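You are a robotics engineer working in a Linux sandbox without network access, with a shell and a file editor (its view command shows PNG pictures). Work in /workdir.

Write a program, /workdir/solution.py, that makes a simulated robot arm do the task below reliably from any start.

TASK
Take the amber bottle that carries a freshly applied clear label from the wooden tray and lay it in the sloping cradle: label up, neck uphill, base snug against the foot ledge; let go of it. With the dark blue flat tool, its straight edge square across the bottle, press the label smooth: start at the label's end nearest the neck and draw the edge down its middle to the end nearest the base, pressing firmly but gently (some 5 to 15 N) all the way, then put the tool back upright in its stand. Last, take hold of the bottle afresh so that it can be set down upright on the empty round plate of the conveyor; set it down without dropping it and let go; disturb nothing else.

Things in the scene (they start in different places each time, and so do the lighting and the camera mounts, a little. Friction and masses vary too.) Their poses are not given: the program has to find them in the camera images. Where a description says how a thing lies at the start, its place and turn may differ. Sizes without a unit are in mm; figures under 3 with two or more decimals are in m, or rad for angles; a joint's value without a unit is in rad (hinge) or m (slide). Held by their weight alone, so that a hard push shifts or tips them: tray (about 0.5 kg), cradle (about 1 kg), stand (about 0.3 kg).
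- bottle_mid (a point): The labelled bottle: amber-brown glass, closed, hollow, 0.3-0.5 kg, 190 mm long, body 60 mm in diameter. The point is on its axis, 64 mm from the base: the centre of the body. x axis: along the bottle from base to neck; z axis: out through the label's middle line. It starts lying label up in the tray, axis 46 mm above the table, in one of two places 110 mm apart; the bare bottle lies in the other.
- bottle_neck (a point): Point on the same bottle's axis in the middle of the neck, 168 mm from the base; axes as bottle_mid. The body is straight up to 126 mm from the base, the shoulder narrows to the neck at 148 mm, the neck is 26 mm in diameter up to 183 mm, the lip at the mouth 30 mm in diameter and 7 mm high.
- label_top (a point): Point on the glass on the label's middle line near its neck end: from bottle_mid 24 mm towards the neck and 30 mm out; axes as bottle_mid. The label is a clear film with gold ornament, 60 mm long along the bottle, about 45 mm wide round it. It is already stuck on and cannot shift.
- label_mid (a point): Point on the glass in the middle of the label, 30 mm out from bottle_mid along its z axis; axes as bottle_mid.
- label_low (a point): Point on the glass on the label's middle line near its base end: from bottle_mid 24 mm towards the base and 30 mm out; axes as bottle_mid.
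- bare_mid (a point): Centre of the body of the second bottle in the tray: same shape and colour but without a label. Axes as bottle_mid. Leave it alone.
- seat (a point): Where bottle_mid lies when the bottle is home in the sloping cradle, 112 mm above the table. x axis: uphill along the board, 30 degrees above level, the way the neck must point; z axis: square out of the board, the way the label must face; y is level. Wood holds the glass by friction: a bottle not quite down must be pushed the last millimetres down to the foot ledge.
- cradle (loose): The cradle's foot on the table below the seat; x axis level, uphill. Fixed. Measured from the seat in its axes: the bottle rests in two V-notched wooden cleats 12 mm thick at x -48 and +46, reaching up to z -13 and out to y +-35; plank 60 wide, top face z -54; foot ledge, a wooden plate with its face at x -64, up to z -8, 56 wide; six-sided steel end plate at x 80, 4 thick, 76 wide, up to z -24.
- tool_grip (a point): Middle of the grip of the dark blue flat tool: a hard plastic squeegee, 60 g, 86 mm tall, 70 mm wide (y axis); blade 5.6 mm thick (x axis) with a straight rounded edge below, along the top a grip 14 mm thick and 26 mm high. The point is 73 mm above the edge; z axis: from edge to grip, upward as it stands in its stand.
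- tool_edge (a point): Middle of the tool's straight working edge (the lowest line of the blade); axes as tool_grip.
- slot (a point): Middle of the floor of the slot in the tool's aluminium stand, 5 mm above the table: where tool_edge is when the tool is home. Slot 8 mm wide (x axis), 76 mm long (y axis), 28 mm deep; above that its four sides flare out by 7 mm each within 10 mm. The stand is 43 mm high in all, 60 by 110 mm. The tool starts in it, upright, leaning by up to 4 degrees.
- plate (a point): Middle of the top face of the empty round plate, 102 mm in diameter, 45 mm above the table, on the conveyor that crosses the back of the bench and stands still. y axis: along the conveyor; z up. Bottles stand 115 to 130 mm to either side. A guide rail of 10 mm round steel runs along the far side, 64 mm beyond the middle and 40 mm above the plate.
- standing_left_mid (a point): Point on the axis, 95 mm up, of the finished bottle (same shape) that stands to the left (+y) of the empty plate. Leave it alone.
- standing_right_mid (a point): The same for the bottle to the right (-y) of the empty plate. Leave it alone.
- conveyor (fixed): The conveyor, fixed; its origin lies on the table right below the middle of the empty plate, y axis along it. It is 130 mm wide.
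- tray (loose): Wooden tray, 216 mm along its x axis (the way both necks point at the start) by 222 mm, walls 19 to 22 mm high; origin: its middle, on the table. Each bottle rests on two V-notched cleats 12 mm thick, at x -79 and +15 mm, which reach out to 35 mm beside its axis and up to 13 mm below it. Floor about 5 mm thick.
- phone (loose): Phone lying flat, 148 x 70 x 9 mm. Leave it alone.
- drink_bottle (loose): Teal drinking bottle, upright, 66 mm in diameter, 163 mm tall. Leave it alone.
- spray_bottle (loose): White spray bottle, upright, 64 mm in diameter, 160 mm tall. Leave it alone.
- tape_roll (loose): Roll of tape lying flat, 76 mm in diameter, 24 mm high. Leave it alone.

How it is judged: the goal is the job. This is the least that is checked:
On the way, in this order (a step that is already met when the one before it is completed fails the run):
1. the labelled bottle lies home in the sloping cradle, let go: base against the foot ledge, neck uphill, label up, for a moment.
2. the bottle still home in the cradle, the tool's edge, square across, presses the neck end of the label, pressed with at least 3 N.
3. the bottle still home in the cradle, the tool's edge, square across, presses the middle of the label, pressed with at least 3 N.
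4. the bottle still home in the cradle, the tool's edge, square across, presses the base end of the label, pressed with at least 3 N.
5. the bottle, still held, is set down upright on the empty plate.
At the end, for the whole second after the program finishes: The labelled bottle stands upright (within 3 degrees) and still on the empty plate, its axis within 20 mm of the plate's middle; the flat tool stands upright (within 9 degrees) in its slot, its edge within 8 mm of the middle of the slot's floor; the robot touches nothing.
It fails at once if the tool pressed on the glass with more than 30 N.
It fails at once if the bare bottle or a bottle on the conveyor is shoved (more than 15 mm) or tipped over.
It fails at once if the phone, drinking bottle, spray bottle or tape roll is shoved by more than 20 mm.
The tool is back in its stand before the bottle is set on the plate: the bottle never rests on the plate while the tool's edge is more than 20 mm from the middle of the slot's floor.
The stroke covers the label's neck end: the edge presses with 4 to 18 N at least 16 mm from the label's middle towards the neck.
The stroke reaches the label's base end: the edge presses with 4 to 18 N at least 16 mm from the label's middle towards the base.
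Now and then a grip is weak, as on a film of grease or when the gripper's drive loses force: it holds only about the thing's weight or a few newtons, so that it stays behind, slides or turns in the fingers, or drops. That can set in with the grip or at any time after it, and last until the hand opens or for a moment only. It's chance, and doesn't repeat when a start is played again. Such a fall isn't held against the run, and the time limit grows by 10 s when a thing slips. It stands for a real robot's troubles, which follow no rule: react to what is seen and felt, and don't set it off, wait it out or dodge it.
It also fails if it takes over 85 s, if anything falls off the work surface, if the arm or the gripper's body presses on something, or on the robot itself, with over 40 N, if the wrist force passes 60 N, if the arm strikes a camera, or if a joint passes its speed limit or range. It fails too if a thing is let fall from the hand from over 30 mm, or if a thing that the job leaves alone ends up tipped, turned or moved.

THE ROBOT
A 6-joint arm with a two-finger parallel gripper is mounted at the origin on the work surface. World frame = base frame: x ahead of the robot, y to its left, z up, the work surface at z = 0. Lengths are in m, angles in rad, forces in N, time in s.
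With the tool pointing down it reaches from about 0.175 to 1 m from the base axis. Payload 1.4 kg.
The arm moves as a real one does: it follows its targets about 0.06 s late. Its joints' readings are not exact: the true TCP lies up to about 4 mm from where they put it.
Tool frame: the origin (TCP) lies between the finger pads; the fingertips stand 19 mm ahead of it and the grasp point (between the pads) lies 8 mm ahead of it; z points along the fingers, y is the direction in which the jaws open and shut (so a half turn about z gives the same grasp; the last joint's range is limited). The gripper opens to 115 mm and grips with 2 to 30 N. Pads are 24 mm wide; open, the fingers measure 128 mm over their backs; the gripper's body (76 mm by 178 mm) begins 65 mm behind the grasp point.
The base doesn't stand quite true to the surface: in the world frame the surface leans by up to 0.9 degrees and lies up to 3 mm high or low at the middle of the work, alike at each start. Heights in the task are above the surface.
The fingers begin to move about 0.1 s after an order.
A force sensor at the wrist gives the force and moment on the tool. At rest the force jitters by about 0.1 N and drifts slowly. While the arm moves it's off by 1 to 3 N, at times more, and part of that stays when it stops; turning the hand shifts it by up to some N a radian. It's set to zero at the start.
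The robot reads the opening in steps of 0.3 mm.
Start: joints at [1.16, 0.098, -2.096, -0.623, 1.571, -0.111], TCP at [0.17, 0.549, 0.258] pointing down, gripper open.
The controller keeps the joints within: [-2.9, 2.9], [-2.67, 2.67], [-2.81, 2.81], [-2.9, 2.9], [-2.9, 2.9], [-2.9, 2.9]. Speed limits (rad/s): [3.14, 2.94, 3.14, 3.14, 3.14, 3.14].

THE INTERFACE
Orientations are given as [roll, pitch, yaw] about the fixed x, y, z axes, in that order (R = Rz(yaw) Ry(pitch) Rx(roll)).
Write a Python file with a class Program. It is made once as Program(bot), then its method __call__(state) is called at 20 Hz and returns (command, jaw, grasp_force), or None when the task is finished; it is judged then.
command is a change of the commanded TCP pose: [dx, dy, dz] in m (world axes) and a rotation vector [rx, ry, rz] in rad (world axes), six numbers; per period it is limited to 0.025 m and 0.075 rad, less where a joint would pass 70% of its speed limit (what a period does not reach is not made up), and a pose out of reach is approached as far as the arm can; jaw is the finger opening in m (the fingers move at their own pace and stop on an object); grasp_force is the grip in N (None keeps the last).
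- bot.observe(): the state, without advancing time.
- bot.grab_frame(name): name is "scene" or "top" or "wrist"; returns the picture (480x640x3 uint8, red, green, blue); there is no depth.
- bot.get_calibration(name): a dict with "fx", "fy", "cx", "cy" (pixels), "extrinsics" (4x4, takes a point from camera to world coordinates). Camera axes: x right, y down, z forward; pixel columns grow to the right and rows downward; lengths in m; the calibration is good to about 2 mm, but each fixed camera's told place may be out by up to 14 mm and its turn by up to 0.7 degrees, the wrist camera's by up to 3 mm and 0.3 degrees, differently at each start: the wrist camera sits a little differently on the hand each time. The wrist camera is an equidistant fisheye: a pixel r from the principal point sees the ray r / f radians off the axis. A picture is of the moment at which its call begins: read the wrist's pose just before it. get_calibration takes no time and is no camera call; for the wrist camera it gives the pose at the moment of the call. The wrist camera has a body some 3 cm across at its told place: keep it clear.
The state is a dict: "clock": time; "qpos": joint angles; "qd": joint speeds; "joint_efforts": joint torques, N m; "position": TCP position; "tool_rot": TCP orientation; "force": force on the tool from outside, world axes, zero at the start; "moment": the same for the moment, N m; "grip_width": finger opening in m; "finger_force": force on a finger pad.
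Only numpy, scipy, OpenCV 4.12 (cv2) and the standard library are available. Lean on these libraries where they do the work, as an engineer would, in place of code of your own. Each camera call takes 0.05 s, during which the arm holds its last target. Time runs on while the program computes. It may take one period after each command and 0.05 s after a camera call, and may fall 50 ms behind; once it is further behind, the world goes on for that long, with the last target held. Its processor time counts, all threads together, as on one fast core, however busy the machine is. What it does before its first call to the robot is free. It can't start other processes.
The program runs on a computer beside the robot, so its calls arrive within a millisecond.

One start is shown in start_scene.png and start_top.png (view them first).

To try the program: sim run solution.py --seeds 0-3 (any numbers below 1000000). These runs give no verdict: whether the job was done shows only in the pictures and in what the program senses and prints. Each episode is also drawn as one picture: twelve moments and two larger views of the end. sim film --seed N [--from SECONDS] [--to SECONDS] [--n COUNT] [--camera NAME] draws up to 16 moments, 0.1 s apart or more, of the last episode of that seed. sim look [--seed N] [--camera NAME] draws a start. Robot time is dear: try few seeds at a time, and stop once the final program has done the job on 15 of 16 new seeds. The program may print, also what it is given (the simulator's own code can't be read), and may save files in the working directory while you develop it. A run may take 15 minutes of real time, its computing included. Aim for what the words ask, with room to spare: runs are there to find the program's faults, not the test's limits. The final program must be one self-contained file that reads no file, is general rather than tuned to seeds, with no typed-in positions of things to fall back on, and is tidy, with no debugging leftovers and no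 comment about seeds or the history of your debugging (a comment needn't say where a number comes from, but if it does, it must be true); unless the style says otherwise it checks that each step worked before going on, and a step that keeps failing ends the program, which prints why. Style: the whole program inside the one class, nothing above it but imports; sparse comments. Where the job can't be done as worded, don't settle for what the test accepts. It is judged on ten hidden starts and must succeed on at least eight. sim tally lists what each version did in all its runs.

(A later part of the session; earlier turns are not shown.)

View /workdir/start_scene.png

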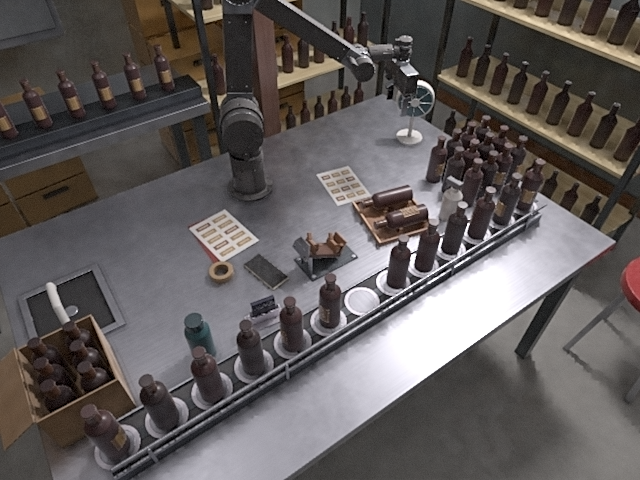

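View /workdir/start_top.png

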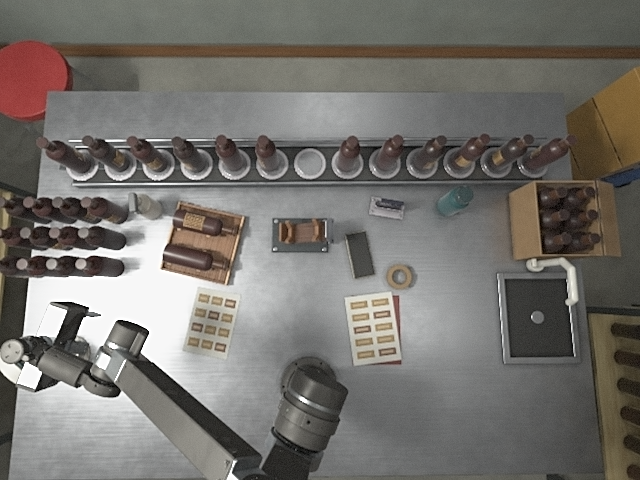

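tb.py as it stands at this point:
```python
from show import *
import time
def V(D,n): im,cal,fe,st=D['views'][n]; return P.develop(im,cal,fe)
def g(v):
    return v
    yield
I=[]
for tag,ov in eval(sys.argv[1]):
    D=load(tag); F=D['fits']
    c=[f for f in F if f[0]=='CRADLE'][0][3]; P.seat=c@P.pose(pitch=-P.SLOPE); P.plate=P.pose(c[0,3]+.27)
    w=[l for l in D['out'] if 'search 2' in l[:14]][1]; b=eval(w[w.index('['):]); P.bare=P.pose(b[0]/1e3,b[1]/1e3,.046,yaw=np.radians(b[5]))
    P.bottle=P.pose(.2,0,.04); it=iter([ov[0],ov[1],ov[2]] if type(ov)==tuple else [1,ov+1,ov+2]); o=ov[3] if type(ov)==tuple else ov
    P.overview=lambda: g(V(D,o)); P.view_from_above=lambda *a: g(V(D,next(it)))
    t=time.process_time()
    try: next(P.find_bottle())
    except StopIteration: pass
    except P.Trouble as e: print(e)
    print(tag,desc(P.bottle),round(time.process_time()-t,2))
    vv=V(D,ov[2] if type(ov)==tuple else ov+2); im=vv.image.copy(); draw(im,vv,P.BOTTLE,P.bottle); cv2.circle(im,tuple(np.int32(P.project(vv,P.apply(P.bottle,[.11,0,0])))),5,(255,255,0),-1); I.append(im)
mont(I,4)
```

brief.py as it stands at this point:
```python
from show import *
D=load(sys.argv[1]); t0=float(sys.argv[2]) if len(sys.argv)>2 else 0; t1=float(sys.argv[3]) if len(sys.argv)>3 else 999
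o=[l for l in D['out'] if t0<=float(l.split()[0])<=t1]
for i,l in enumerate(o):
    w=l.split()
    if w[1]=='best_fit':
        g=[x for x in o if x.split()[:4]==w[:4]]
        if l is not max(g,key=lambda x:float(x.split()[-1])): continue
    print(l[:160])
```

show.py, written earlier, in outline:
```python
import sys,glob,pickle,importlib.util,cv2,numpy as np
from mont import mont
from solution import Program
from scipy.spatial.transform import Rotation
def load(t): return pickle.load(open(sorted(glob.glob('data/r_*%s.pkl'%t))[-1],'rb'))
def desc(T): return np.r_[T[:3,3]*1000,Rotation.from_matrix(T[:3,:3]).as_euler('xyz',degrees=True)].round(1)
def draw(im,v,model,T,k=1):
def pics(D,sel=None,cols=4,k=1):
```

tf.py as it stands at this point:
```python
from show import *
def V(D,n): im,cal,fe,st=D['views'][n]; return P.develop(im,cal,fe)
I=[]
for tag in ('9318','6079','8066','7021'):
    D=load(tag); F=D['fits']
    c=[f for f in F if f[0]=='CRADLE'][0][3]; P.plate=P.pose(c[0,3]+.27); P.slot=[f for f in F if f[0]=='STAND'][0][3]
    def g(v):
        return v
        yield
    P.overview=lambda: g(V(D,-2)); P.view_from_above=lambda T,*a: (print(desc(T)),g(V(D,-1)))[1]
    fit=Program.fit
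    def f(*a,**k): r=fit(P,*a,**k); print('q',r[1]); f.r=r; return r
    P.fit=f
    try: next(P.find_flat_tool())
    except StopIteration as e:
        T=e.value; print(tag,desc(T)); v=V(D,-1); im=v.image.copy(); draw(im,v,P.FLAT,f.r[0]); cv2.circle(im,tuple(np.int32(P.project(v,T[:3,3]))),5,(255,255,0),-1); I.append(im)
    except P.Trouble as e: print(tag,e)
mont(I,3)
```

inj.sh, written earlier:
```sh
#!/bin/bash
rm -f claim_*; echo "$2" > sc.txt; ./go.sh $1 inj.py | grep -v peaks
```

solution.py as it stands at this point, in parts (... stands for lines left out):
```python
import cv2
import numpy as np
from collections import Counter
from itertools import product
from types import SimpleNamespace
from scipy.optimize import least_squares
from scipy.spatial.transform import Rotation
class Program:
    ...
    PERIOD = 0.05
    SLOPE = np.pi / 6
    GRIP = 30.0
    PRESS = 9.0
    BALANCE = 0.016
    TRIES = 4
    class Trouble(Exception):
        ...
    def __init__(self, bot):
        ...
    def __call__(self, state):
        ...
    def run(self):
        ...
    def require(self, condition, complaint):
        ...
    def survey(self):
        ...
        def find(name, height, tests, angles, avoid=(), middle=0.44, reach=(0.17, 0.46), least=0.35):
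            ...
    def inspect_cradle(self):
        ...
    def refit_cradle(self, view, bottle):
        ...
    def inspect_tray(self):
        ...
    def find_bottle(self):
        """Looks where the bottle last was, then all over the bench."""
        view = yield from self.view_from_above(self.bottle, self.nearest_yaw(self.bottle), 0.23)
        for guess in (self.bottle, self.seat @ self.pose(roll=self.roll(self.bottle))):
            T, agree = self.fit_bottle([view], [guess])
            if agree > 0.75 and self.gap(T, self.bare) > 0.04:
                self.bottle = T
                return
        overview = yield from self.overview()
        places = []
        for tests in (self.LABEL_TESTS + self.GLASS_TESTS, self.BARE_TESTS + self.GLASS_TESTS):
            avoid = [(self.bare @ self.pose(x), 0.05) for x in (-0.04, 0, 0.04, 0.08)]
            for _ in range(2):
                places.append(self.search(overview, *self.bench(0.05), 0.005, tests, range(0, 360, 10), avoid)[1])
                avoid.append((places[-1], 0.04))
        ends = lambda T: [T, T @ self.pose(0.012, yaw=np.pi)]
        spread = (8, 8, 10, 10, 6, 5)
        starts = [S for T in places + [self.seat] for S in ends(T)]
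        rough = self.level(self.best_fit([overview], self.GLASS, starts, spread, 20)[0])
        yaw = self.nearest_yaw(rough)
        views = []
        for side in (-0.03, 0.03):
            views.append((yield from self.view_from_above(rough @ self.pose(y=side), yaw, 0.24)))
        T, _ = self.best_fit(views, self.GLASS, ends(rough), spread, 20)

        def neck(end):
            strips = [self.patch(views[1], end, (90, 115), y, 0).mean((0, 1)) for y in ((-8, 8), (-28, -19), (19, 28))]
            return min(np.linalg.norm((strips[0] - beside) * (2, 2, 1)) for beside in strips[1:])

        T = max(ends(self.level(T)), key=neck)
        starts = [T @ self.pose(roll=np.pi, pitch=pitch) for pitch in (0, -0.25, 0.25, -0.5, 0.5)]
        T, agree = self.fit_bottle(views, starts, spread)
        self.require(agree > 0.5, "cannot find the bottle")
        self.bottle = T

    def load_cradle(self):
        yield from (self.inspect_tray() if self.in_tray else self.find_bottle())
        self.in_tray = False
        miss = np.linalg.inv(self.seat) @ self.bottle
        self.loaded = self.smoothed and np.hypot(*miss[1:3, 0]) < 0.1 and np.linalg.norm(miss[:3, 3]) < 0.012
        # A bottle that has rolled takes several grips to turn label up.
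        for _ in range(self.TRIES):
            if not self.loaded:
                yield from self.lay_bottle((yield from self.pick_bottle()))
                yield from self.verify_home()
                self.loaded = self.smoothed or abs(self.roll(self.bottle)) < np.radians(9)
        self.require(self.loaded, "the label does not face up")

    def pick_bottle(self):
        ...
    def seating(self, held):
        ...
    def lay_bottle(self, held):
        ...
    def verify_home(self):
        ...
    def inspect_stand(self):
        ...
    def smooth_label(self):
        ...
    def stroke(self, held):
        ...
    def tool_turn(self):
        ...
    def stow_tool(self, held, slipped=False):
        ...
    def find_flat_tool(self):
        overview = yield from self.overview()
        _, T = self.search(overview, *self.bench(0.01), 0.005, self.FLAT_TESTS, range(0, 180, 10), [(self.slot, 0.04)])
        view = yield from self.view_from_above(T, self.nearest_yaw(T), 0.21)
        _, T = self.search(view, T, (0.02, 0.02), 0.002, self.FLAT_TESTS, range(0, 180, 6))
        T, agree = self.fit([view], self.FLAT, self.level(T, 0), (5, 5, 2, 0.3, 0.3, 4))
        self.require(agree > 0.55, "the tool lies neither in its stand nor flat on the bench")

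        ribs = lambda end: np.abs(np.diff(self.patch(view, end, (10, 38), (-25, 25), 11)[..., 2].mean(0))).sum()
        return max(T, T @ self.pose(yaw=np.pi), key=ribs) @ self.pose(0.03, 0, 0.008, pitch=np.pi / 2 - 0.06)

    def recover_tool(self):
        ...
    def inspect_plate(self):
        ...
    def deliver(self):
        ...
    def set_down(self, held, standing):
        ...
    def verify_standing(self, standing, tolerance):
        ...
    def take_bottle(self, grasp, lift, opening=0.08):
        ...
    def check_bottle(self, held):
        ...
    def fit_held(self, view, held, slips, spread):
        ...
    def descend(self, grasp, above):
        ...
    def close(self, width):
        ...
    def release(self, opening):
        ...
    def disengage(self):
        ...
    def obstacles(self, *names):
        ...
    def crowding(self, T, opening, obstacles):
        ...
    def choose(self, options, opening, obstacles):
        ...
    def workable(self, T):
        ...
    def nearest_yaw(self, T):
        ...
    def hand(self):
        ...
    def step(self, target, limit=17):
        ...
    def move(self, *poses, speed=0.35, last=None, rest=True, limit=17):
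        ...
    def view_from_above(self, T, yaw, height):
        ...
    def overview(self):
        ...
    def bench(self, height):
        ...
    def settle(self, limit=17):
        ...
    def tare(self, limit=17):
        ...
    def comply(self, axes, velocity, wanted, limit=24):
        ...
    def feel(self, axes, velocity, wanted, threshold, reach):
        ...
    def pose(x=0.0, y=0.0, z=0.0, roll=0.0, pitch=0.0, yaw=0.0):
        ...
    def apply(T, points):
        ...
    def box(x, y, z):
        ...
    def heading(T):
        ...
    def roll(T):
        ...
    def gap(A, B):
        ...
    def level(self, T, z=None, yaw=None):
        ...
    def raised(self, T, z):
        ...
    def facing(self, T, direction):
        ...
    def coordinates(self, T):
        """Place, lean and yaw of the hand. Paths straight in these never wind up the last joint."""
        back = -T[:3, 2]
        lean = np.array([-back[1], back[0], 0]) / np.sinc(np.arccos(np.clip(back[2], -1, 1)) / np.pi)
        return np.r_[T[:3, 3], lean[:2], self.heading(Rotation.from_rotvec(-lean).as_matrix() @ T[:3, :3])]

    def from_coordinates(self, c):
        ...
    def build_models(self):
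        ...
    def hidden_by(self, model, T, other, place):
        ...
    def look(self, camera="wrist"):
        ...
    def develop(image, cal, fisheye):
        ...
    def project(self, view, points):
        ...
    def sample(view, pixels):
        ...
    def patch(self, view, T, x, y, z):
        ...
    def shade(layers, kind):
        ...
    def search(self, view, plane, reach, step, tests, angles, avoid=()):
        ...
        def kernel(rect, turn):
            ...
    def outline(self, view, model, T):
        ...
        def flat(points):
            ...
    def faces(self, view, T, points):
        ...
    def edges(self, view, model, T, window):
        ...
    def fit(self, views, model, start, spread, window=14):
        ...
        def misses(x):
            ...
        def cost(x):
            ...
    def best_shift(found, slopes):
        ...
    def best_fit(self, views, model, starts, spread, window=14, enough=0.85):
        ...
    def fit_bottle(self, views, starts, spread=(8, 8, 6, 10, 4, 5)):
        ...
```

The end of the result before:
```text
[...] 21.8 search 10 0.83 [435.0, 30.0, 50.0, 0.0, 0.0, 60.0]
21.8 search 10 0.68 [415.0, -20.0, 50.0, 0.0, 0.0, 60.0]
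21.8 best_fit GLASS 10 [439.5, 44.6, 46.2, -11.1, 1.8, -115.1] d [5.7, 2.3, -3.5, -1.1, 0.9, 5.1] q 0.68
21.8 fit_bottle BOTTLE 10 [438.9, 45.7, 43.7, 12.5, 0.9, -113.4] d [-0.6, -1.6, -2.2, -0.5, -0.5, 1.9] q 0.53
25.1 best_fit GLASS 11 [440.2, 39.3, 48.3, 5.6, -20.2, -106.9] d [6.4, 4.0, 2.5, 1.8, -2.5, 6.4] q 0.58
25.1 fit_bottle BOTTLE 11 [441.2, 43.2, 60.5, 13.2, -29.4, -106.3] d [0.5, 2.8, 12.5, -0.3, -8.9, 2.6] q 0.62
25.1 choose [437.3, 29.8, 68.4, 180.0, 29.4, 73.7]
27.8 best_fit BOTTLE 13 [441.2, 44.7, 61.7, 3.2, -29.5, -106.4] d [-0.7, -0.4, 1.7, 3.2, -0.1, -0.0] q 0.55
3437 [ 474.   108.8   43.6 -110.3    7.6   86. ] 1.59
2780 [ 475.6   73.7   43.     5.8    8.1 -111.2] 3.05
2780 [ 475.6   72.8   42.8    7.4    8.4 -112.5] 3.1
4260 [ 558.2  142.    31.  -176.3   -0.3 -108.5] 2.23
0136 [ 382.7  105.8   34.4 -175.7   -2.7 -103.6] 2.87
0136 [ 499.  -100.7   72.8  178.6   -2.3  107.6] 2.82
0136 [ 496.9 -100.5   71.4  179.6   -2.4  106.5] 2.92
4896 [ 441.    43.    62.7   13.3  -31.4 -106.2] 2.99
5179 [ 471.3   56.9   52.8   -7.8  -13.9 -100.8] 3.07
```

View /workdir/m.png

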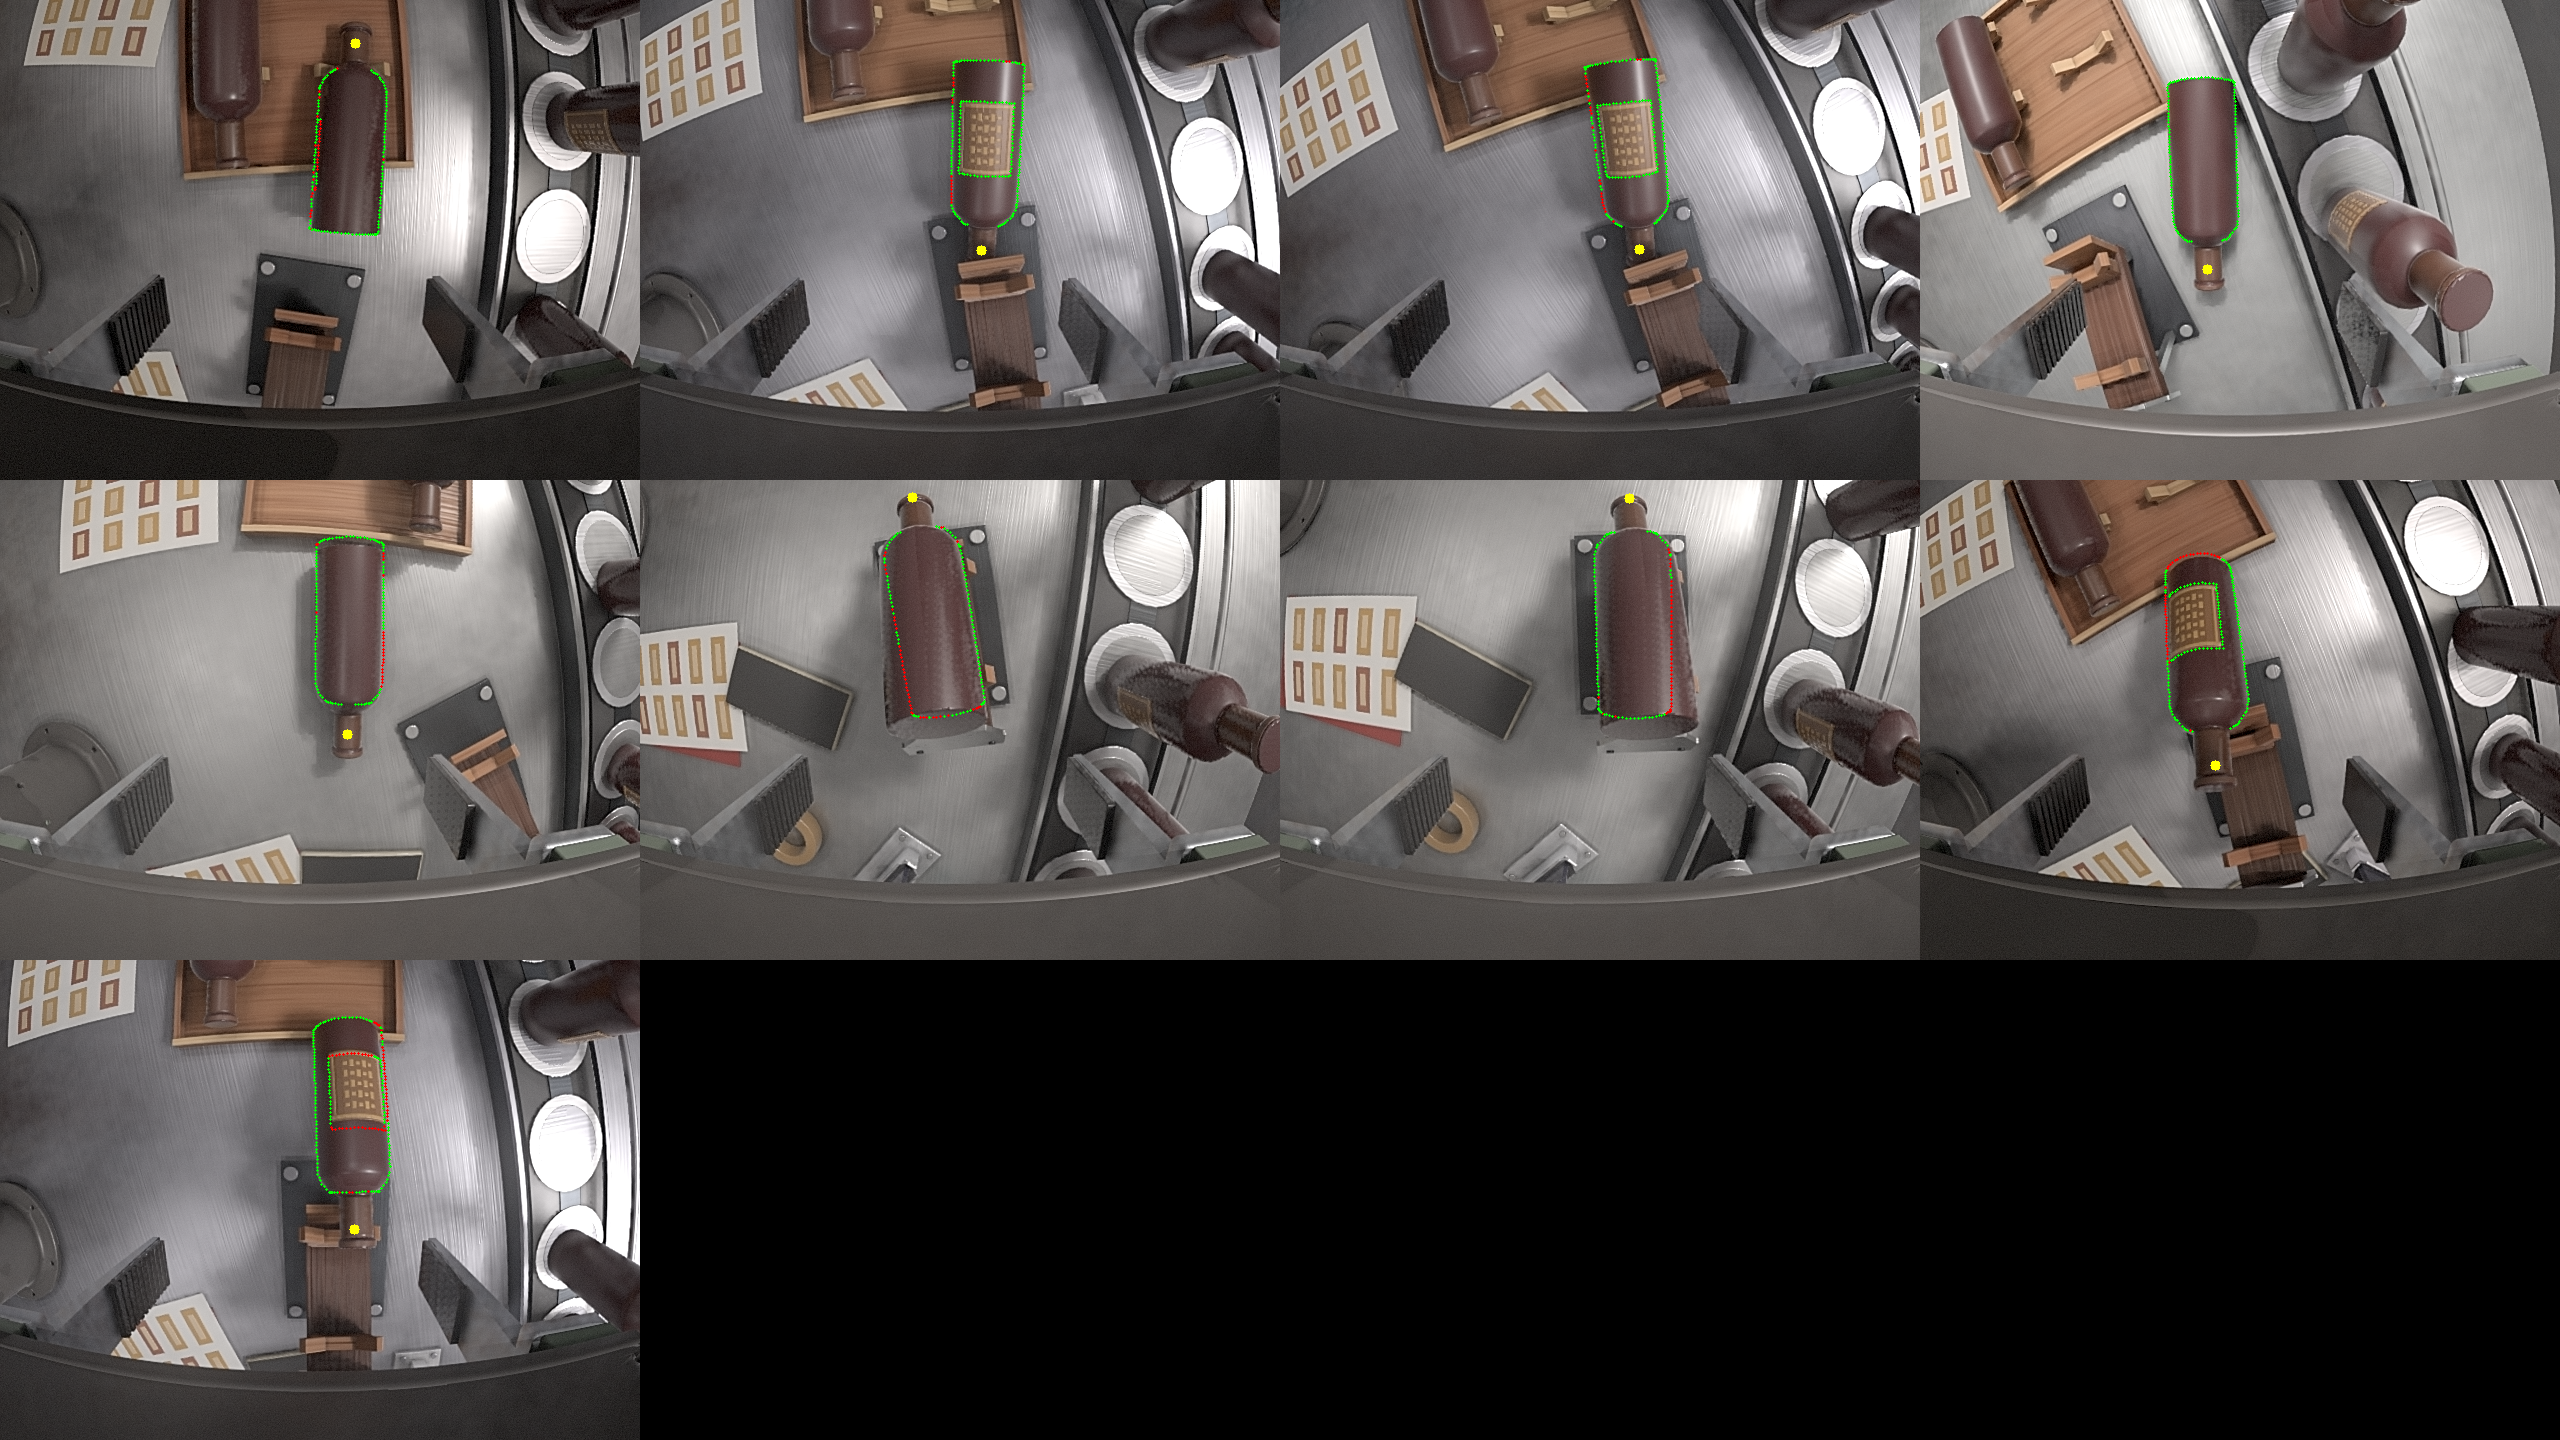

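```bash
cd /workdir && python3 - <<'E'
s=open('solution.py').read()
def between(a,b,new):
    global s
    i=s.index(a); j=s.index(b,i); s=s[:i]+new+s[j:]
between("        overview = yield from self.overview()\n        places = []","    def load_cradle(self):",'''        self.bottle = yield from self.find_fallen_bottle()

    def find_fallen_bottle(self):
        """It may lie either way round, propped up at either end, with its label out of sight."""
        overview = yield from self.overview()
        places = []
        for tests in (self.LABEL_TESTS + self.GLASS_TESTS, self.BARE_TESTS + self.GLASS_TESTS):
            avoid = [(self.bare @ self.pose(x), 0.05) for x in (-0.04, 0, 0.04, 0.08)]
            for _ in range(2):
                places.append(self.search(overview, *self.bench(0.05), 0.005, tests, range(0, 360, 10), avoid)[1])
                avoid.append((places[-1], 0.04))
        ends = lambda T: [T, T @ self.pose(0.012, yaw=np.pi)]
        spread = (8, 8, 10, 10, 6, 5)
        T, _ = self.best_fit([overview], self.GLASS, [S for T in places + [self.seat] for S in ends(T)], spread, 20)
        yaw = self.nearest_yaw(T)
        views = []
        for side in (-0.03, 0.03):
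            views.append((yield from self.view_from_above(self.level(T) @ self.pose(y=side), yaw, 0.24)))
        T, _ = self.fit(views, self.GLASS, T, spread, 20)

        def neck(end):
            strips = [self.patch(views[1], end, (90, 115), y, 0).mean((0, 1)) for y in ((-8, 8), (-28, -19), (19, 28))]
            return min(np.linalg.norm((strips[0] - beside) * (2, 2, 1)) for beside in strips[1:])

        T = max(ends(self.level(T)), key=neck)
        rests = [(0.035, 0)] + [(z, s * pitch) for z, pitch in ((0.05, 0.2), (0.07, 0.5), (0.115, 0.5)) for s in (-1, 1)]
        starts = [self.level(T, z) @ self.pose(pitch=pitch) for z, pitch in rests]
        T, _ = self.best_fit(views, self.GLASS, starts, spread, 20)
        T, agree = self.fit_bottle(views, [self.facing(T, (0, 0, -1))], spread)
        self.require(agree > 0.5, "cannot find the bottle")
        return T

''')
open('solution.py','w').write(s)
E
python3 tb.py "[('3437',6),('2780',(1,9,10,6)),('2780',22),('4260',21),('0136',6),('0136',14),('0136',18),('4896',6),('5179',6)]"
```

View /workdir/m.png

```text
3437 [ 474.6  109.2   48.9 -111.6    9.9   86.1] 2.03
2780 [ 475.5   73.8   43.1    5.3    8.3 -111.2] 3.44
2780 [ 475.6   73.1   43.2    7.2    9.3 -112.5] 3.5
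4260 [ 558.2  141.9   31.   175.5   -0.6 -108.4] 2.41
0136 [ 381.5  106.3   42.1 -175.     6.5 -102.1] 3.14
0136 [ 499.5 -102.8   74.  -176.5  -26.8  108.7] 3.21
0136 [ 497.3 -102.1   74.4  179.8  -26.3  106.5] 3.54
4896 [ 441.    42.9   63.5   13.4  -31.7 -106.2] 3.52
5179 [ 470.9   58.8   53.5   -9.8  -20.7 -100.8] 3.44
```

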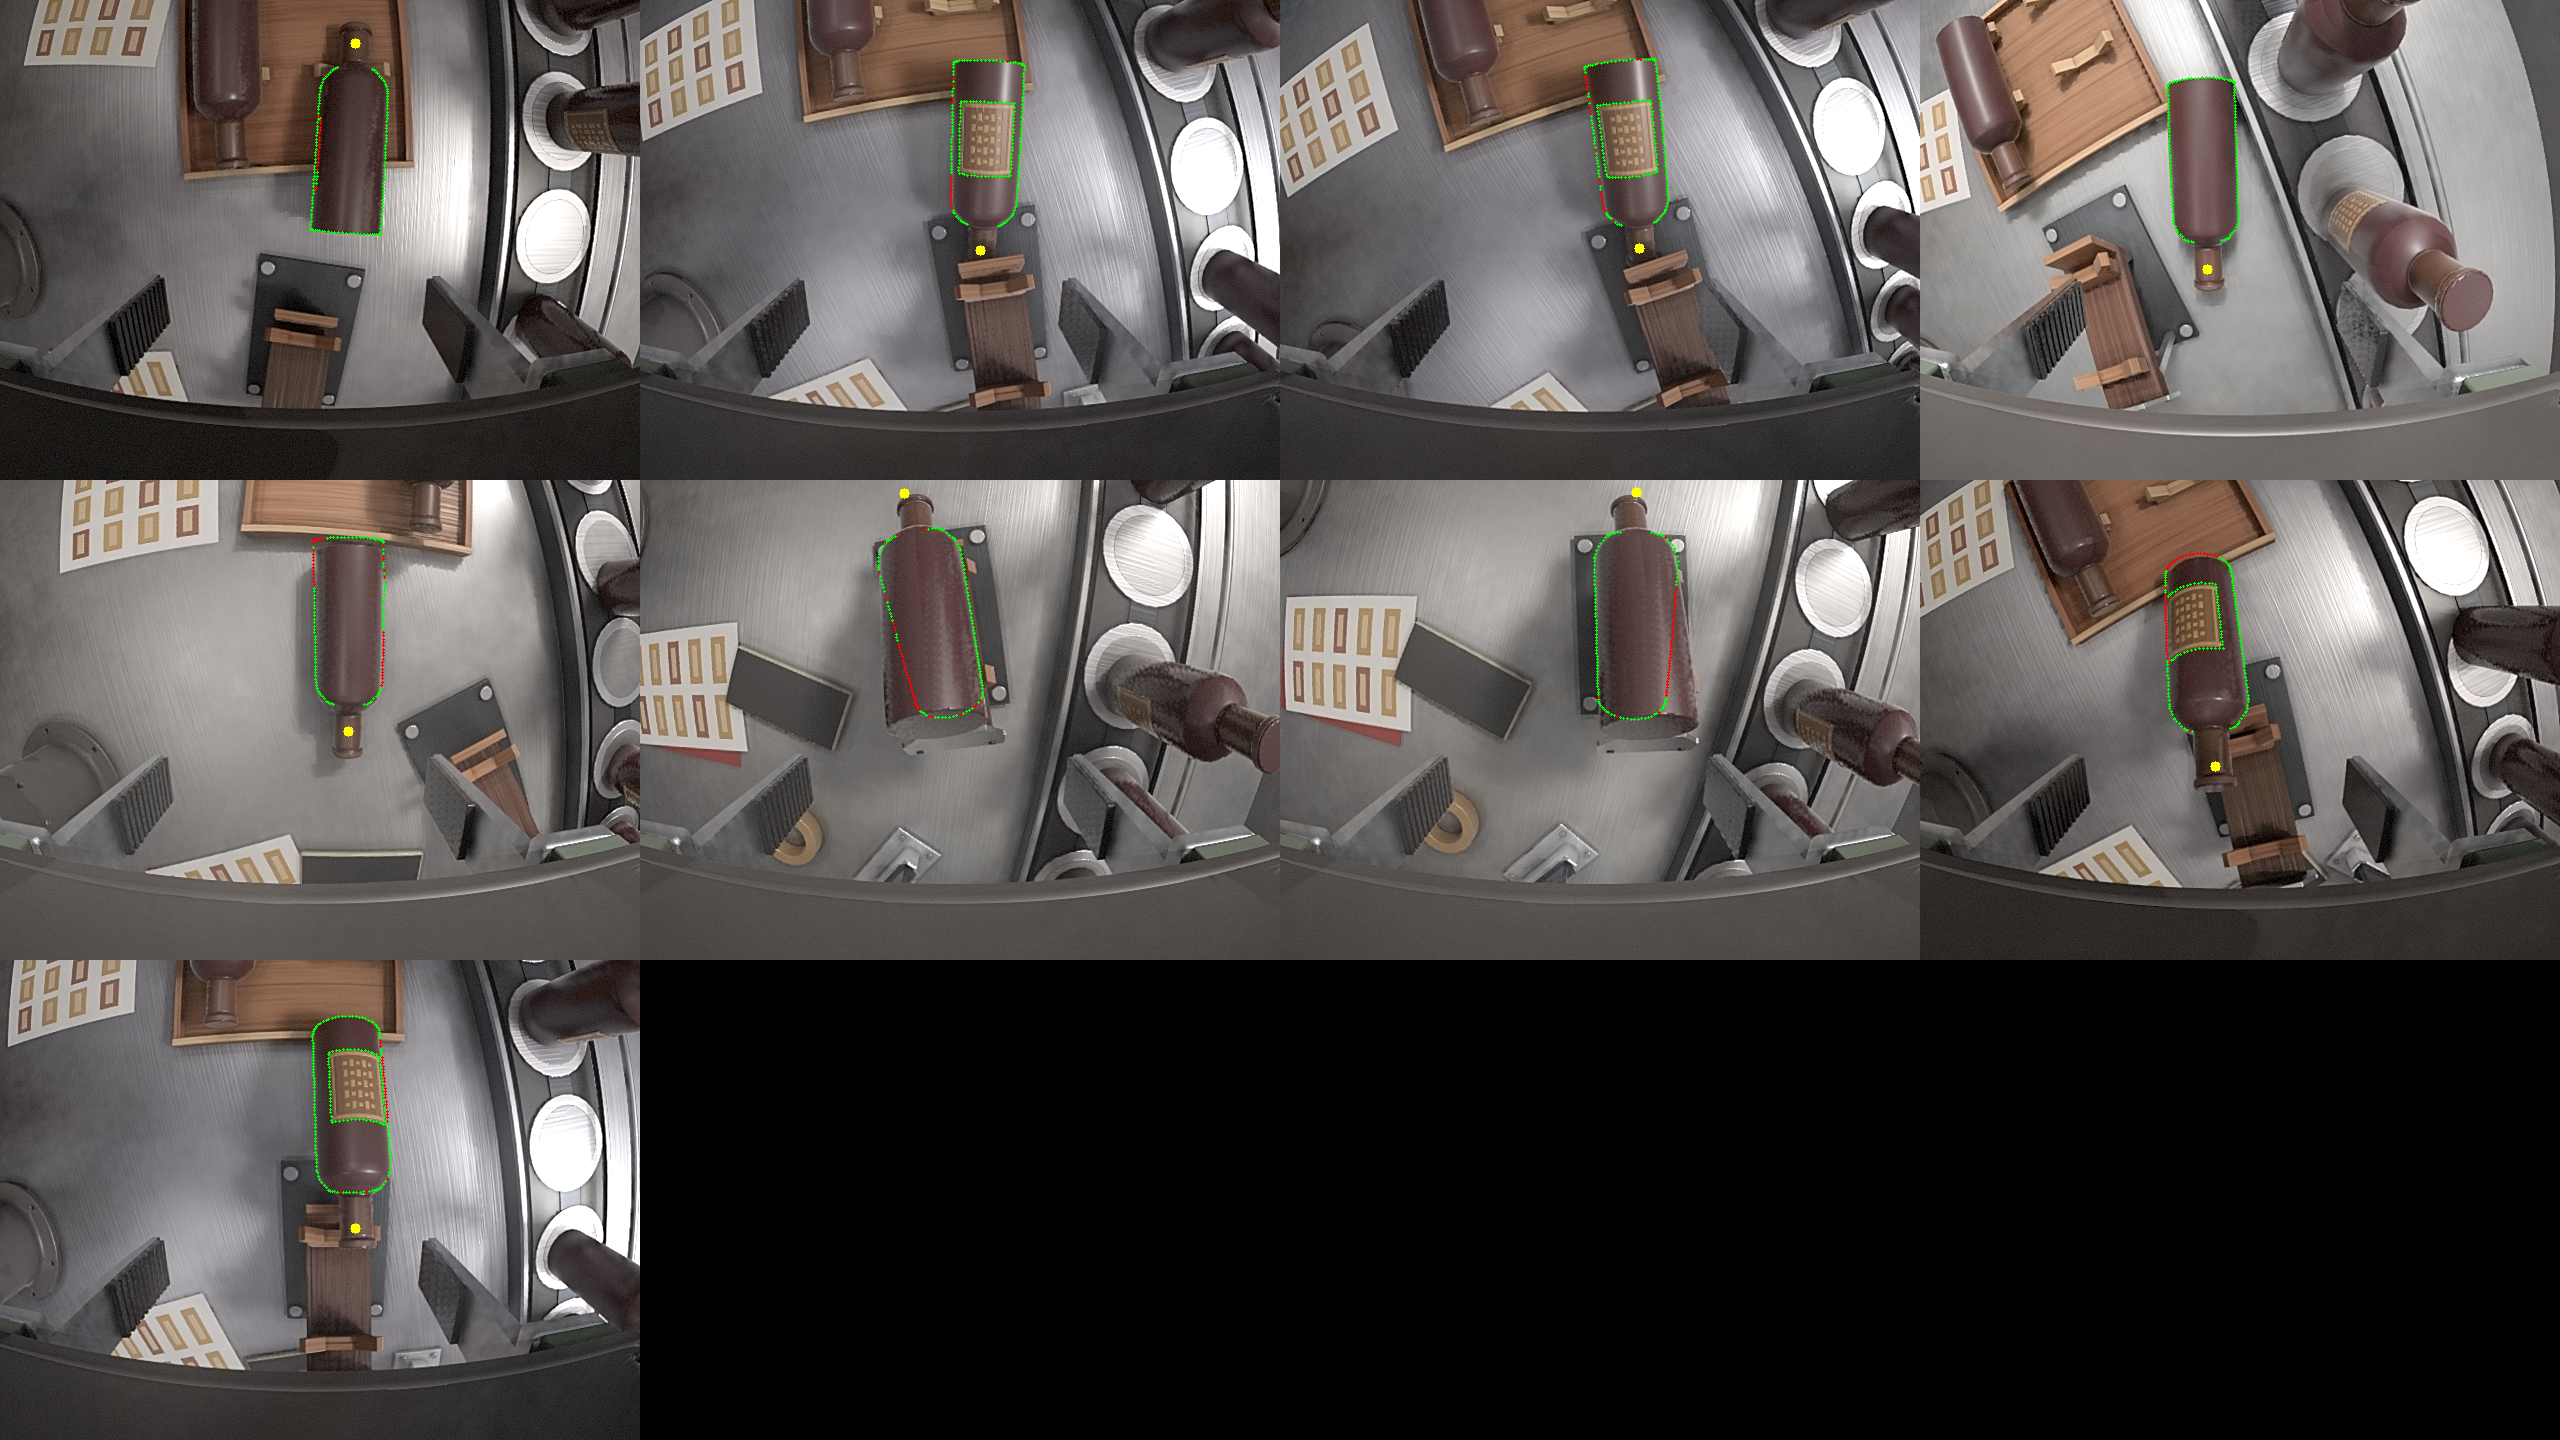

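```bash
cd /workdir && python3 - <<'E'
s=open('solution.py').read()
def between(a,b,new):
    global s
    i=s.index(a); j=s.index(b,i); s=s[:i]+new+s[j:]
between("        starts = [self.level(T, z) @ self.pose(pitch=pitch)",'        self.require(agree > 0.5, "cannot find the bottle")','''        starts = [self.level(T, z) @ self.pose(roll=np.pi, pitch=pitch) for z, pitch in rests]
        T, agree = self.fit_bottle(views, starts, spread)
''')
open('solution.py','w').write(s)
E
python3 tb.py "[('3437',6),('2780',(1,9,10,6)),('2780',22),('4260',21),('0136',6),('4896',6),('5179',6)]"; python3 brief.py 5179 14 32; ./inj.sh 46 "[('stroke',1.7,'drop',0.4)]"
```

```text
3437 [ 474.9  109.1   48.3 -113.1    9.7   86.2] 1.89
2780 [ 475.6   73.7   42.8    5.7    8.  -111.3] 3.21
2780 [ 475.7   72.6   42.8    7.7    8.1 -112.5] 3.08
4260 [ 558.2  142.    31.  -176.7   -0.3 -108.5] 2.21
0136 [ 382.8  105.6   34.1  177.2   -3.  -103.6] 2.25
4896 [ 440.9   42.9   63.6   13.2  -31.8 -106.1] 3.2
5179 [ 471.4   59.    52.3   -8.5  -20.1 -100.8] 3.26
14.3 search 6 0.71 [470.0, 55.0, 50.0, 0.0, 0.0, 80.0]
14.3 search 6 0.62 [440.0, 150.0, 50.0, 0.0, 0.0, 130.0]
14.3 search 6 0.73 [470.0, 50.0, 50.0, 0.0, 0.0, 80.0]
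14.3 search 6 0.63 [445.0, -40.0, 50.0, 0.0, 0.0, 70.0]
14.3 best_fit GLASS 6 [469.3, 47.6, 50.2, 7.1, -0.5, 77.9] d [-2.5, 0.3, 0.1, -0.0, -0.7, -2.0] q 0.87
14.3 fit_bottle BOTTLE 6 [469.6, 47.0, 52.9, 7.5, -1.1, 77.6] d [-1.2, -0.1, 3.5, 0.4, -0.7, -0.2] q 0.53
17.8 best_fit GLASS 7 [470.6, 56.8, 53.7, 1.2, -17.3, -101.1] d [2.3, -1.1, 0.1, 7.3, -0.2, 1.2] q 0.86
17.8 fit_bottle BOTTLE 7 [470.8, 58.9, 53.6, -10.0, -20.6, -100.8] d [-2.0, -0.3, 0.4, 0.9, -3.3, -0.3] q 0.82
17.8 choose [468.0, 44.2, 59.2, -165.0, 20.6, 79.2]
20.4 best_fit BOTTLE 9 [470.1, 57.4, 50.5, -11.8, -20.5, -100.8] d [0.4, 0.5, -3.4, 3.1, 0.1, 0.1] q 0.59
23.1 best_fit BOTTLE 11 [430.4, -83.8, 140.6, -1.4, -29.8, -101.5] d [-1.9, 0.1, -2.2, 6.6, 12.8, -0.0] q 0.67
23.1 fit_held BOTTLE 11 [430.5, -83.7, 140.6, -0.8, -29.3, -101.7] d [0.1, 0.1, -0.2, 1.2, -0.2, -0.0] q 0.66
23.1 refit_cradle CRADLE 11 [430.3, -82.4, 111.7, 0.0, 0.0, -101.5] d [2.4, -0.3, -0.4, -0.0, 0.0, 0.2] q 0.88
28.0 best_fit GLASS 12 [431.0, -81.8, 113.0, 0.0, -29.2, -101.1] d [-0.7, 0.3, 1.1, 0.1, 0.8, 0.3] q 0.83
28.0 fit_bottle BOTTLE 12 [430.7, -83.4, 111.2, -4.3, -28.1, -101.4] d [0.5, 0.1, -2.3, -0.4, 1.1, -0.2] q 0.86
28.0 refit_cradle CRADLE 12 [431.2, -80.7, 112.1, 0.0, 0.0, -101.6] d [-1.8, 0.5, 0.4, 0.0, 0.0, -0.1] q 0.9
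29.9 search 13 0.88 [489.4, -308.8, 85.0, 0.0, 0.0, -10.0]
29.9 best_fit STAND 13 [493.1, -307.0, 5.7, 0.0, -0.0, -9.1] d [3.3, 2.4, 0.7, 0.0, -0.0, 0.9] q 1.0
29.9 inspect_stand TOOL 13 [489.1, -307.2, 78.0, -0.0, -0.0, -9.1] d [-0.5, 1.5, 0.0, -0.0, -0.0, 0.0] q 0.85
29.9 choose [493.0, -307.8, 83.0, 180.0, 0.0, 80.9]
31.8 smooth_label TOOL 14 [494.2, -306.4, 78.0, 0.0, 0.0, -9.0] d [0.5, 0.9, -0.0, 0.0, 0.0, 0.0] q 0.46
seed 46: ran (65.34 s, 0.34 s of it while the program computed)
  printed:
    scenario ('stroke', 1.7, 'drop', 0.4)
    20.3 s, smooth_label: it slid out of the fingers
    29.7 s, recover_tool: the arm did not follow its path
    40.9 s, recover_tool: the arm did not follow its path
    52.1 s, recover_tool: the arm did not follow its path
    63.4 s, recover_tool: the arm did not follow its path
    Giving up: recover_tool failed 4 times, last because the arm did not follow its path
    tag 1799216100271365213
seed 46 drawn, picture: /workdir/pics/film_38_46.png
1 run
```

```bash
cd /workdir && python3 brief.py 5213 20 30; python3 - <<'E'
from show import *
D=load('5213')
for l in D['log']:
    if 25.5<l['clock']<30 and round(l['clock']*20)%3==0: print('%.2f'%l['clock'],l['position']*1000,(l['target'][:3,3]-l['position'])*1000,np.round(l['qpos'],2).tolist(),np.round(l['qd'],1).tolist(),l['force'])
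E
```

```text
23.7 search 9 0.48 [484.5, -197.7, 85.0, 0.0, 0.0, 18.2]
23.7 best_fit STAND 9 [460.2, -185.5, 6.1, 0.0, -0.0, 15.4] d [-0.2, 0.1, 0.5, 0.0, -0.0, 0.2] q 1.0
23.7 inspect_stand TOOL 9 [492.4, -196.0, 78.1, 0.0, 0.0, 15.3] d [8.0, -0.5, 0.1, 0.0, 0.0, -0.0] q 0.33
25.9 search 10 0.51 [220.0, 345.0, 10.0, 0.0, 0.0, 10.0]
25.64 [465.9   0.5 414. ] [0.1 6.5 3.2] [-0.14, -0.34, -2.09, -0.19, 1.57, -0.22] [0.2, -0.0, 0.1, 0.2, 0.0, 0.8] [0.2 0.1 0.5]
25.79 [465.9   9.8 420.4] [ 0.1  1.1 -0.4] [-0.12, -0.34, -2.08, -0.17, 1.57, -0.14] [0.1, -0.0, 0.1, 0.1, -0.0, 0.3] [0.  0.3 0.1]
25.94 [465.8  11.6 421.4] [ 0.1 -0.4 -1.6] [-0.11, -0.34, -2.08, -0.17, 1.57, -0.11] [-0.0, 0.0, -0.0, 0.0, -0.0, 0.0] [ 0.1 -0.3 -0.2]
26.09 [465.7  11.6 421.4] [-1.   1.8 -2.7] [-0.11, -0.34, -2.08, -0.17, 1.57, -0.11] [0.0, -0.0, -0.0, -0.0, -0.0, 0.1] [ 0.3 -0.3  0. ]
26.24 [464.1  14.7 418.2] [-4.   7.1 -4.2] [-0.11, -0.34, -2.08, -0.17, 1.57, -0.06] [0.1, -0.0, -0.1, -0.0, -0.0, 0.5] [ 0.5 -0.6  0.5]
26.39 [458.5  24.9 412. ] [-6.4 11.7 -6.2] [-0.09, -0.35, -2.1, -0.18, 1.57, 0.05] [0.2, -0.1, -0.2, -0.1, 0.0, 1.0] [ 0.5 -1.   0.4]
26.54 [449.5  41.5 403. ] [-8.3 15.3 -8.3] [-0.05, -0.37, -2.14, -0.19, 1.57, 0.23] [0.3, -0.1, -0.2, -0.1, -0.0, 1.4] [-0.4 -0.6  0.3]
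26.69 [437.8  62.6 391.2] [-8.1 15.3 -8.3] [-0.0, -0.39, -2.17, -0.21, 1.57, 0.46] [0.3, -0.1, -0.3, -0.1, -0.0, 1.6] [ 0.2 -0.1 -0.3]
26.84 [426.3  83.9 379.6] [-8.  15.2 -8.3] [0.05, -0.4, -2.21, -0.24, 1.57, 0.7] [0.3, -0.1, -0.2, -0.2, -0.0, 1.6] [ 0.4 -0.4 -0.4]
26.99 [414.9 105.  368. ] [-8.  15.1 -8.4] [0.1, -0.41, -2.24, -0.26, 1.57, 0.94] [0.3, -0.1, -0.2, -0.2, -0.0, 1.6] [ 0.   0.3 -0. ]
27.14 [403.4 126.1 356.3] [-8.  15.1 -8.4] [0.15, -0.42, -2.27, -0.28, 1.57, 1.18] [0.4, -0.0, -0.2, -0.2, -0.0, 1.6] [0.5 0.7 0.1]
27.29 [392.  147.3 344.7] [-8.  15.1 -8.4] [0.21, -0.42, -2.3, -0.31, 1.57, 1.42] [0.4, -0.0, -0.2, -0.2, -0.0, 1.6] [-0.  -0.4  0.1]
27.44 [380.5 168.4 333.8] [-7.9 15.1 -9.3] [0.26, -0.42, -2.33, -0.34, 1.57, 1.66] [0.4, 0.0, -0.2, -0.2, 0.0, 1.6] [ 0.3 -0.1  0.1]
27.59 [369.1 189.5 322.2] [-8.  15.2 -9.4] [0.32, -0.41, -2.35, -0.37, 1.57, 1.91] [0.4, 0.1, -0.1, -0.2, -0.0, 1.6] [-0.8 -1.1 -1. ]
27.74 [357.7 210.6 310.5] [-8.  15.2 -9.3] [0.38, -0.39, -2.37, -0.41, 1.57, 2.15] [0.4, 0.1, -0.1, -0.2, -0.0, 1.6] [-0.6 -0.6  0.2]
27.89 [346.3 231.7 298.8] [-8.1 15.2 -9.4] [0.44, -0.37, -2.38, -0.44, 1.57, 2.4] [0.4, 0.2, -0.1, -0.3, 0.0, 1.6] [ 0.2 -0.1  0.4]
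28.04 [335.  252.8 287.1] [-8.2 15.2 -9.4] [0.49, -0.34, -2.4, -0.48, 1.57, 2.65] [0.4, 0.2, -0.1, -0.3, 0.0, 1.6] [-0.5 -0.7 -0.5]
28.19 [324.3 272.8 275.4] [-9.  16.3 -9.3] [0.55, -0.31, -2.41, -0.52, 1.57, 2.87] [0.0, 0.2, -0.1, -0.3, 0.2, 0.7] [-2.7  3.7  0.1]
28.34 [339.4 243.5 262.5] [-35.4  66.6  -8.2] [0.45, -0.31, -2.44, -0.55, 1.6, 2.9] [-0.8, -0.1, -0.3, -0.2, 0.2, -0.0] [0.1 0.  0.1]
28.49 [351.8 203.7 250.6] [-57.5 124.3  -9.6] [0.33, -0.32, -2.48, -0.58, 1.64, 2.9] [-0.7, -0.1, -0.3, -0.2, 0.2, 0.0] [-1.  -0.5  1.1]
28.64 [356.4 172.6 237.4] [-68.4 166.9 -10.1] [0.24, -0.33, -2.52, -0.62, 1.67, 2.9] [-0.5, 0.0, -0.3, -0.3, 0.1, 0.0] [ 0.5 -1.2 -0. ]
28.79 [356.6 153.8 224.4] [-71.4 190.9  -7.6] [0.19, -0.33, -2.56, -0.66, 1.68, 2.9] [-0.2, 0.1, -0.2, -0.2, 0.1, 0.0] [ 0.1 -1.  -0.5]
28.94 [356.7 147.5 215.1] [-71.8 197.7  -4.3] [0.17, -0.31, -2.58, -0.69, 1.69, 2.9] [-0.0, 0.1, -0.1, -0.2, 0.0, 0.0] [-0.2 -1.1  0.1]
29.09 [356.9 147.6 210. ] [-71.9 197.7   0. ] [0.17, -0.3, -2.58, -0.71, 1.69, 2.9] [0.0, 0.0, -0.0, -0.0, 0.0, 0.0] [ 0.1 -0.6 -0.3]
29.24 [357.  147.7 210.1] [-72.1 197.6  -0.1] [0.17, -0.3, -2.58, -0.71, 1.69, 2.9] [-0.0, -0.0, -0.0, 0.0, 0.0, 0.0] [ 0.  -0.3  0.2]
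29.39 [357.1 147.7 210.6] [-72.2 197.5  -0.6] [0.17, -0.3, -2.58, -0.71, 1.69, 2.9] [-0.0, -0.0, 0.0, 0.0, -0.0, -0.0] [ 0.2 -0.4  0.1]
29.54 [357.  147.7 210.6] [-72.1 197.6  -0.6] [0.17, -0.3, -2.58, -0.71, 1.69, 2.9] [-0.0, -0.0, -0.0, 0.0, 0.0, 0.0] [ 0.2 -0.4 -0. ]
29.69 [356.9 147.7 210.5] [-72.  197.6  -0.5] [0.17, -0.3, -2.58, -0.71, 1.69, 2.9] [0.0, 0.0, -0.0, 0.0, 0.0, 0.0] [ 0.2 -0.2 -0. ]
29.84 [356.9 147.7 210.5] [ 0.  -0.   1.5] [0.17, -0.3, -2.58, -0.71, 1.69, 2.9] [-0.0, -0.0, 0.0, -0.0, -0.0, 0.0] [ 0.1 -0.4 -0.1]
29.99 [355.6 147.5 212.1] [1.3 0.2 9.3] [0.17, -0.31, -2.58, -0.69, 1.69, 2.9] [-0.0, -0.1, 0.1, 0.2, -0.0, 0.0] [ 0.  -0.3 -0.7]
```

```bash
cd /workdir && python3 show.py 5213 "[9,10]" 2 1 >/dev/null
```

View /workdir/m.png

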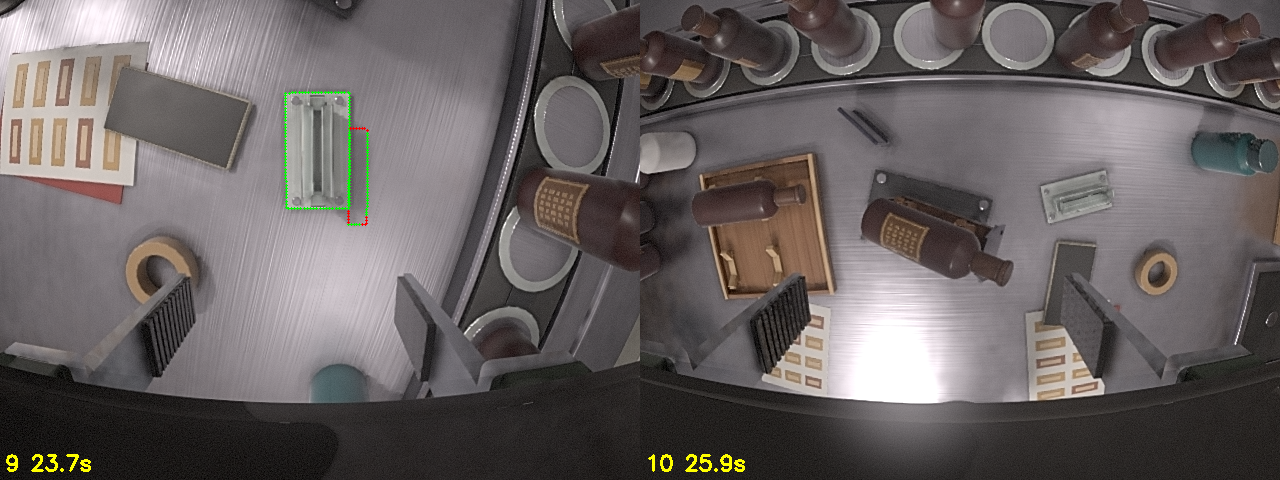

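```bash
cd /workdir && python3 - <<'E'
s=open('solution.py').read()
def rep(a,b):
    global s
    assert s.count(a)==1,(a,s.count(a)); s=s.replace(a,b)
rep("""        return np.r_[T[:3, 3], lean[:2], self.heading(Rotation.from_rotvec(-lean).as_matrix() @ T[:3, :3])]
""","""        yaw = self.heading(Rotation.from_rotvec(-lean).as_matrix() @ T[:3, :3])
        return np.r_[T[:3, 3], lean[:2], np.unwrap([np.arctan2(T[1, 3], T[0, 3]), yaw])[1]]
""")
rep("""        _, T = self.search(overview, *self.bench(0.01), 0.005, self.FLAT_TESTS, range(0, 180, 10), [(self.slot, 0.04)])
""","""        score, T = self.search(overview, *self.bench(0.01), 0.005, self.FLAT_TESTS, range(0, 180, 10))
        self.require(score > 0.6, "the tool is neither in its stand nor flat on the bench")
""")
rep('"the tool lies neither in its stand nor flat on the bench"','"cannot make out the fallen tool"')
open('solution.py','w').write(s)
E
sed -i 's/^    try: next/    S=Program.search; P.search=lambda *a: (lambda r:(print("score",r[0]),r)[1])(S(P,*a))\n    try: next/' tf.py; python3 tf.py
./inj.sh 47,50,51,52 "[('stow_tool',1.8,'drop',0.4),('stow_tool',1.5,'drop',0.4),('stroke',1.4,'drop',0.4),('set_down',0.0,'weak',99)]"
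```

```text
score 0.5795824478082068
9318 the tool is neither in its stand nor flat on the bench
score 0.7337060570716858
[566.9  95.   10.    0.    0.  110. ]
score 0.7317417711019516
q 0.9827586206896551
6079 [571.4  67.    8.1   0.   86.6 -70.4]
score 0.8903355002403259
[ 567.4 -395.    10.     0.     0.     0. ]
score 0.8204283863306046
q 0.9137931034482759
8066 [ 594.1 -401.2    7.4   -0.    86.6    1.2]
score 0.8370902687311172
[ 573.4 -215.    10.     0.     0.     0. ]
score 0.8412685394287109
q 0.9122807017543859
7021 [ 541.4 -216.8    7.3    0.    86.6 -177.9]
seed 47: ran (47.07 s, 0.37 s of it while the program computed)
  printed:
    scenario ('stow_tool', 1.8, 'drop', 0.4)
    28.7 s, smooth_label: it slid out of the fingers
    Done.
    tag 1799216182491992271
seed 50: ran (49.33 s, 0.43 s of it while the program computed)
  printed:
    scenario ('set_down', 0.0, 'weak', 99)
    Done.
    tag 1799216182714644203
seed 51: ran (38.86 s, 0.31 s of it while the program computed)
  printed:
    scenario ('stroke', 1.4, 'drop', 0.4)
    21.0 s, smooth_label: it slid out of the fingers
    26.6 s, smooth_label: the fingers closed to 0 mm
    31.2 s, smooth_label: the fingers closed to 0 mm
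    35.8 s, smooth_label: the fingers closed to 0 mm
    Giving up: smooth_label failed 4 times, last because the fingers closed to 0 mm
    tag 1799216182676128306
seed 52: ran (50.27 s, 0.37 s of it while the program computed)
  printed:
    scenario ('stow_tool', 1.5, 'drop', 0.4)
    30.5 s, smooth_label: it slid out of the fingers
    Done.
    tag 1799216182609334106
seed 47 drawn, picture: /workdir/pics/film_42_47.png
seed 50 drawn, picture: /workdir/pics/film_42_50.png
seed 51 drawn, picture: /workdir/pics/film_42_51.png
seed 52 drawn, picture: /workdir/pics/film_42_52.png
4 run
```

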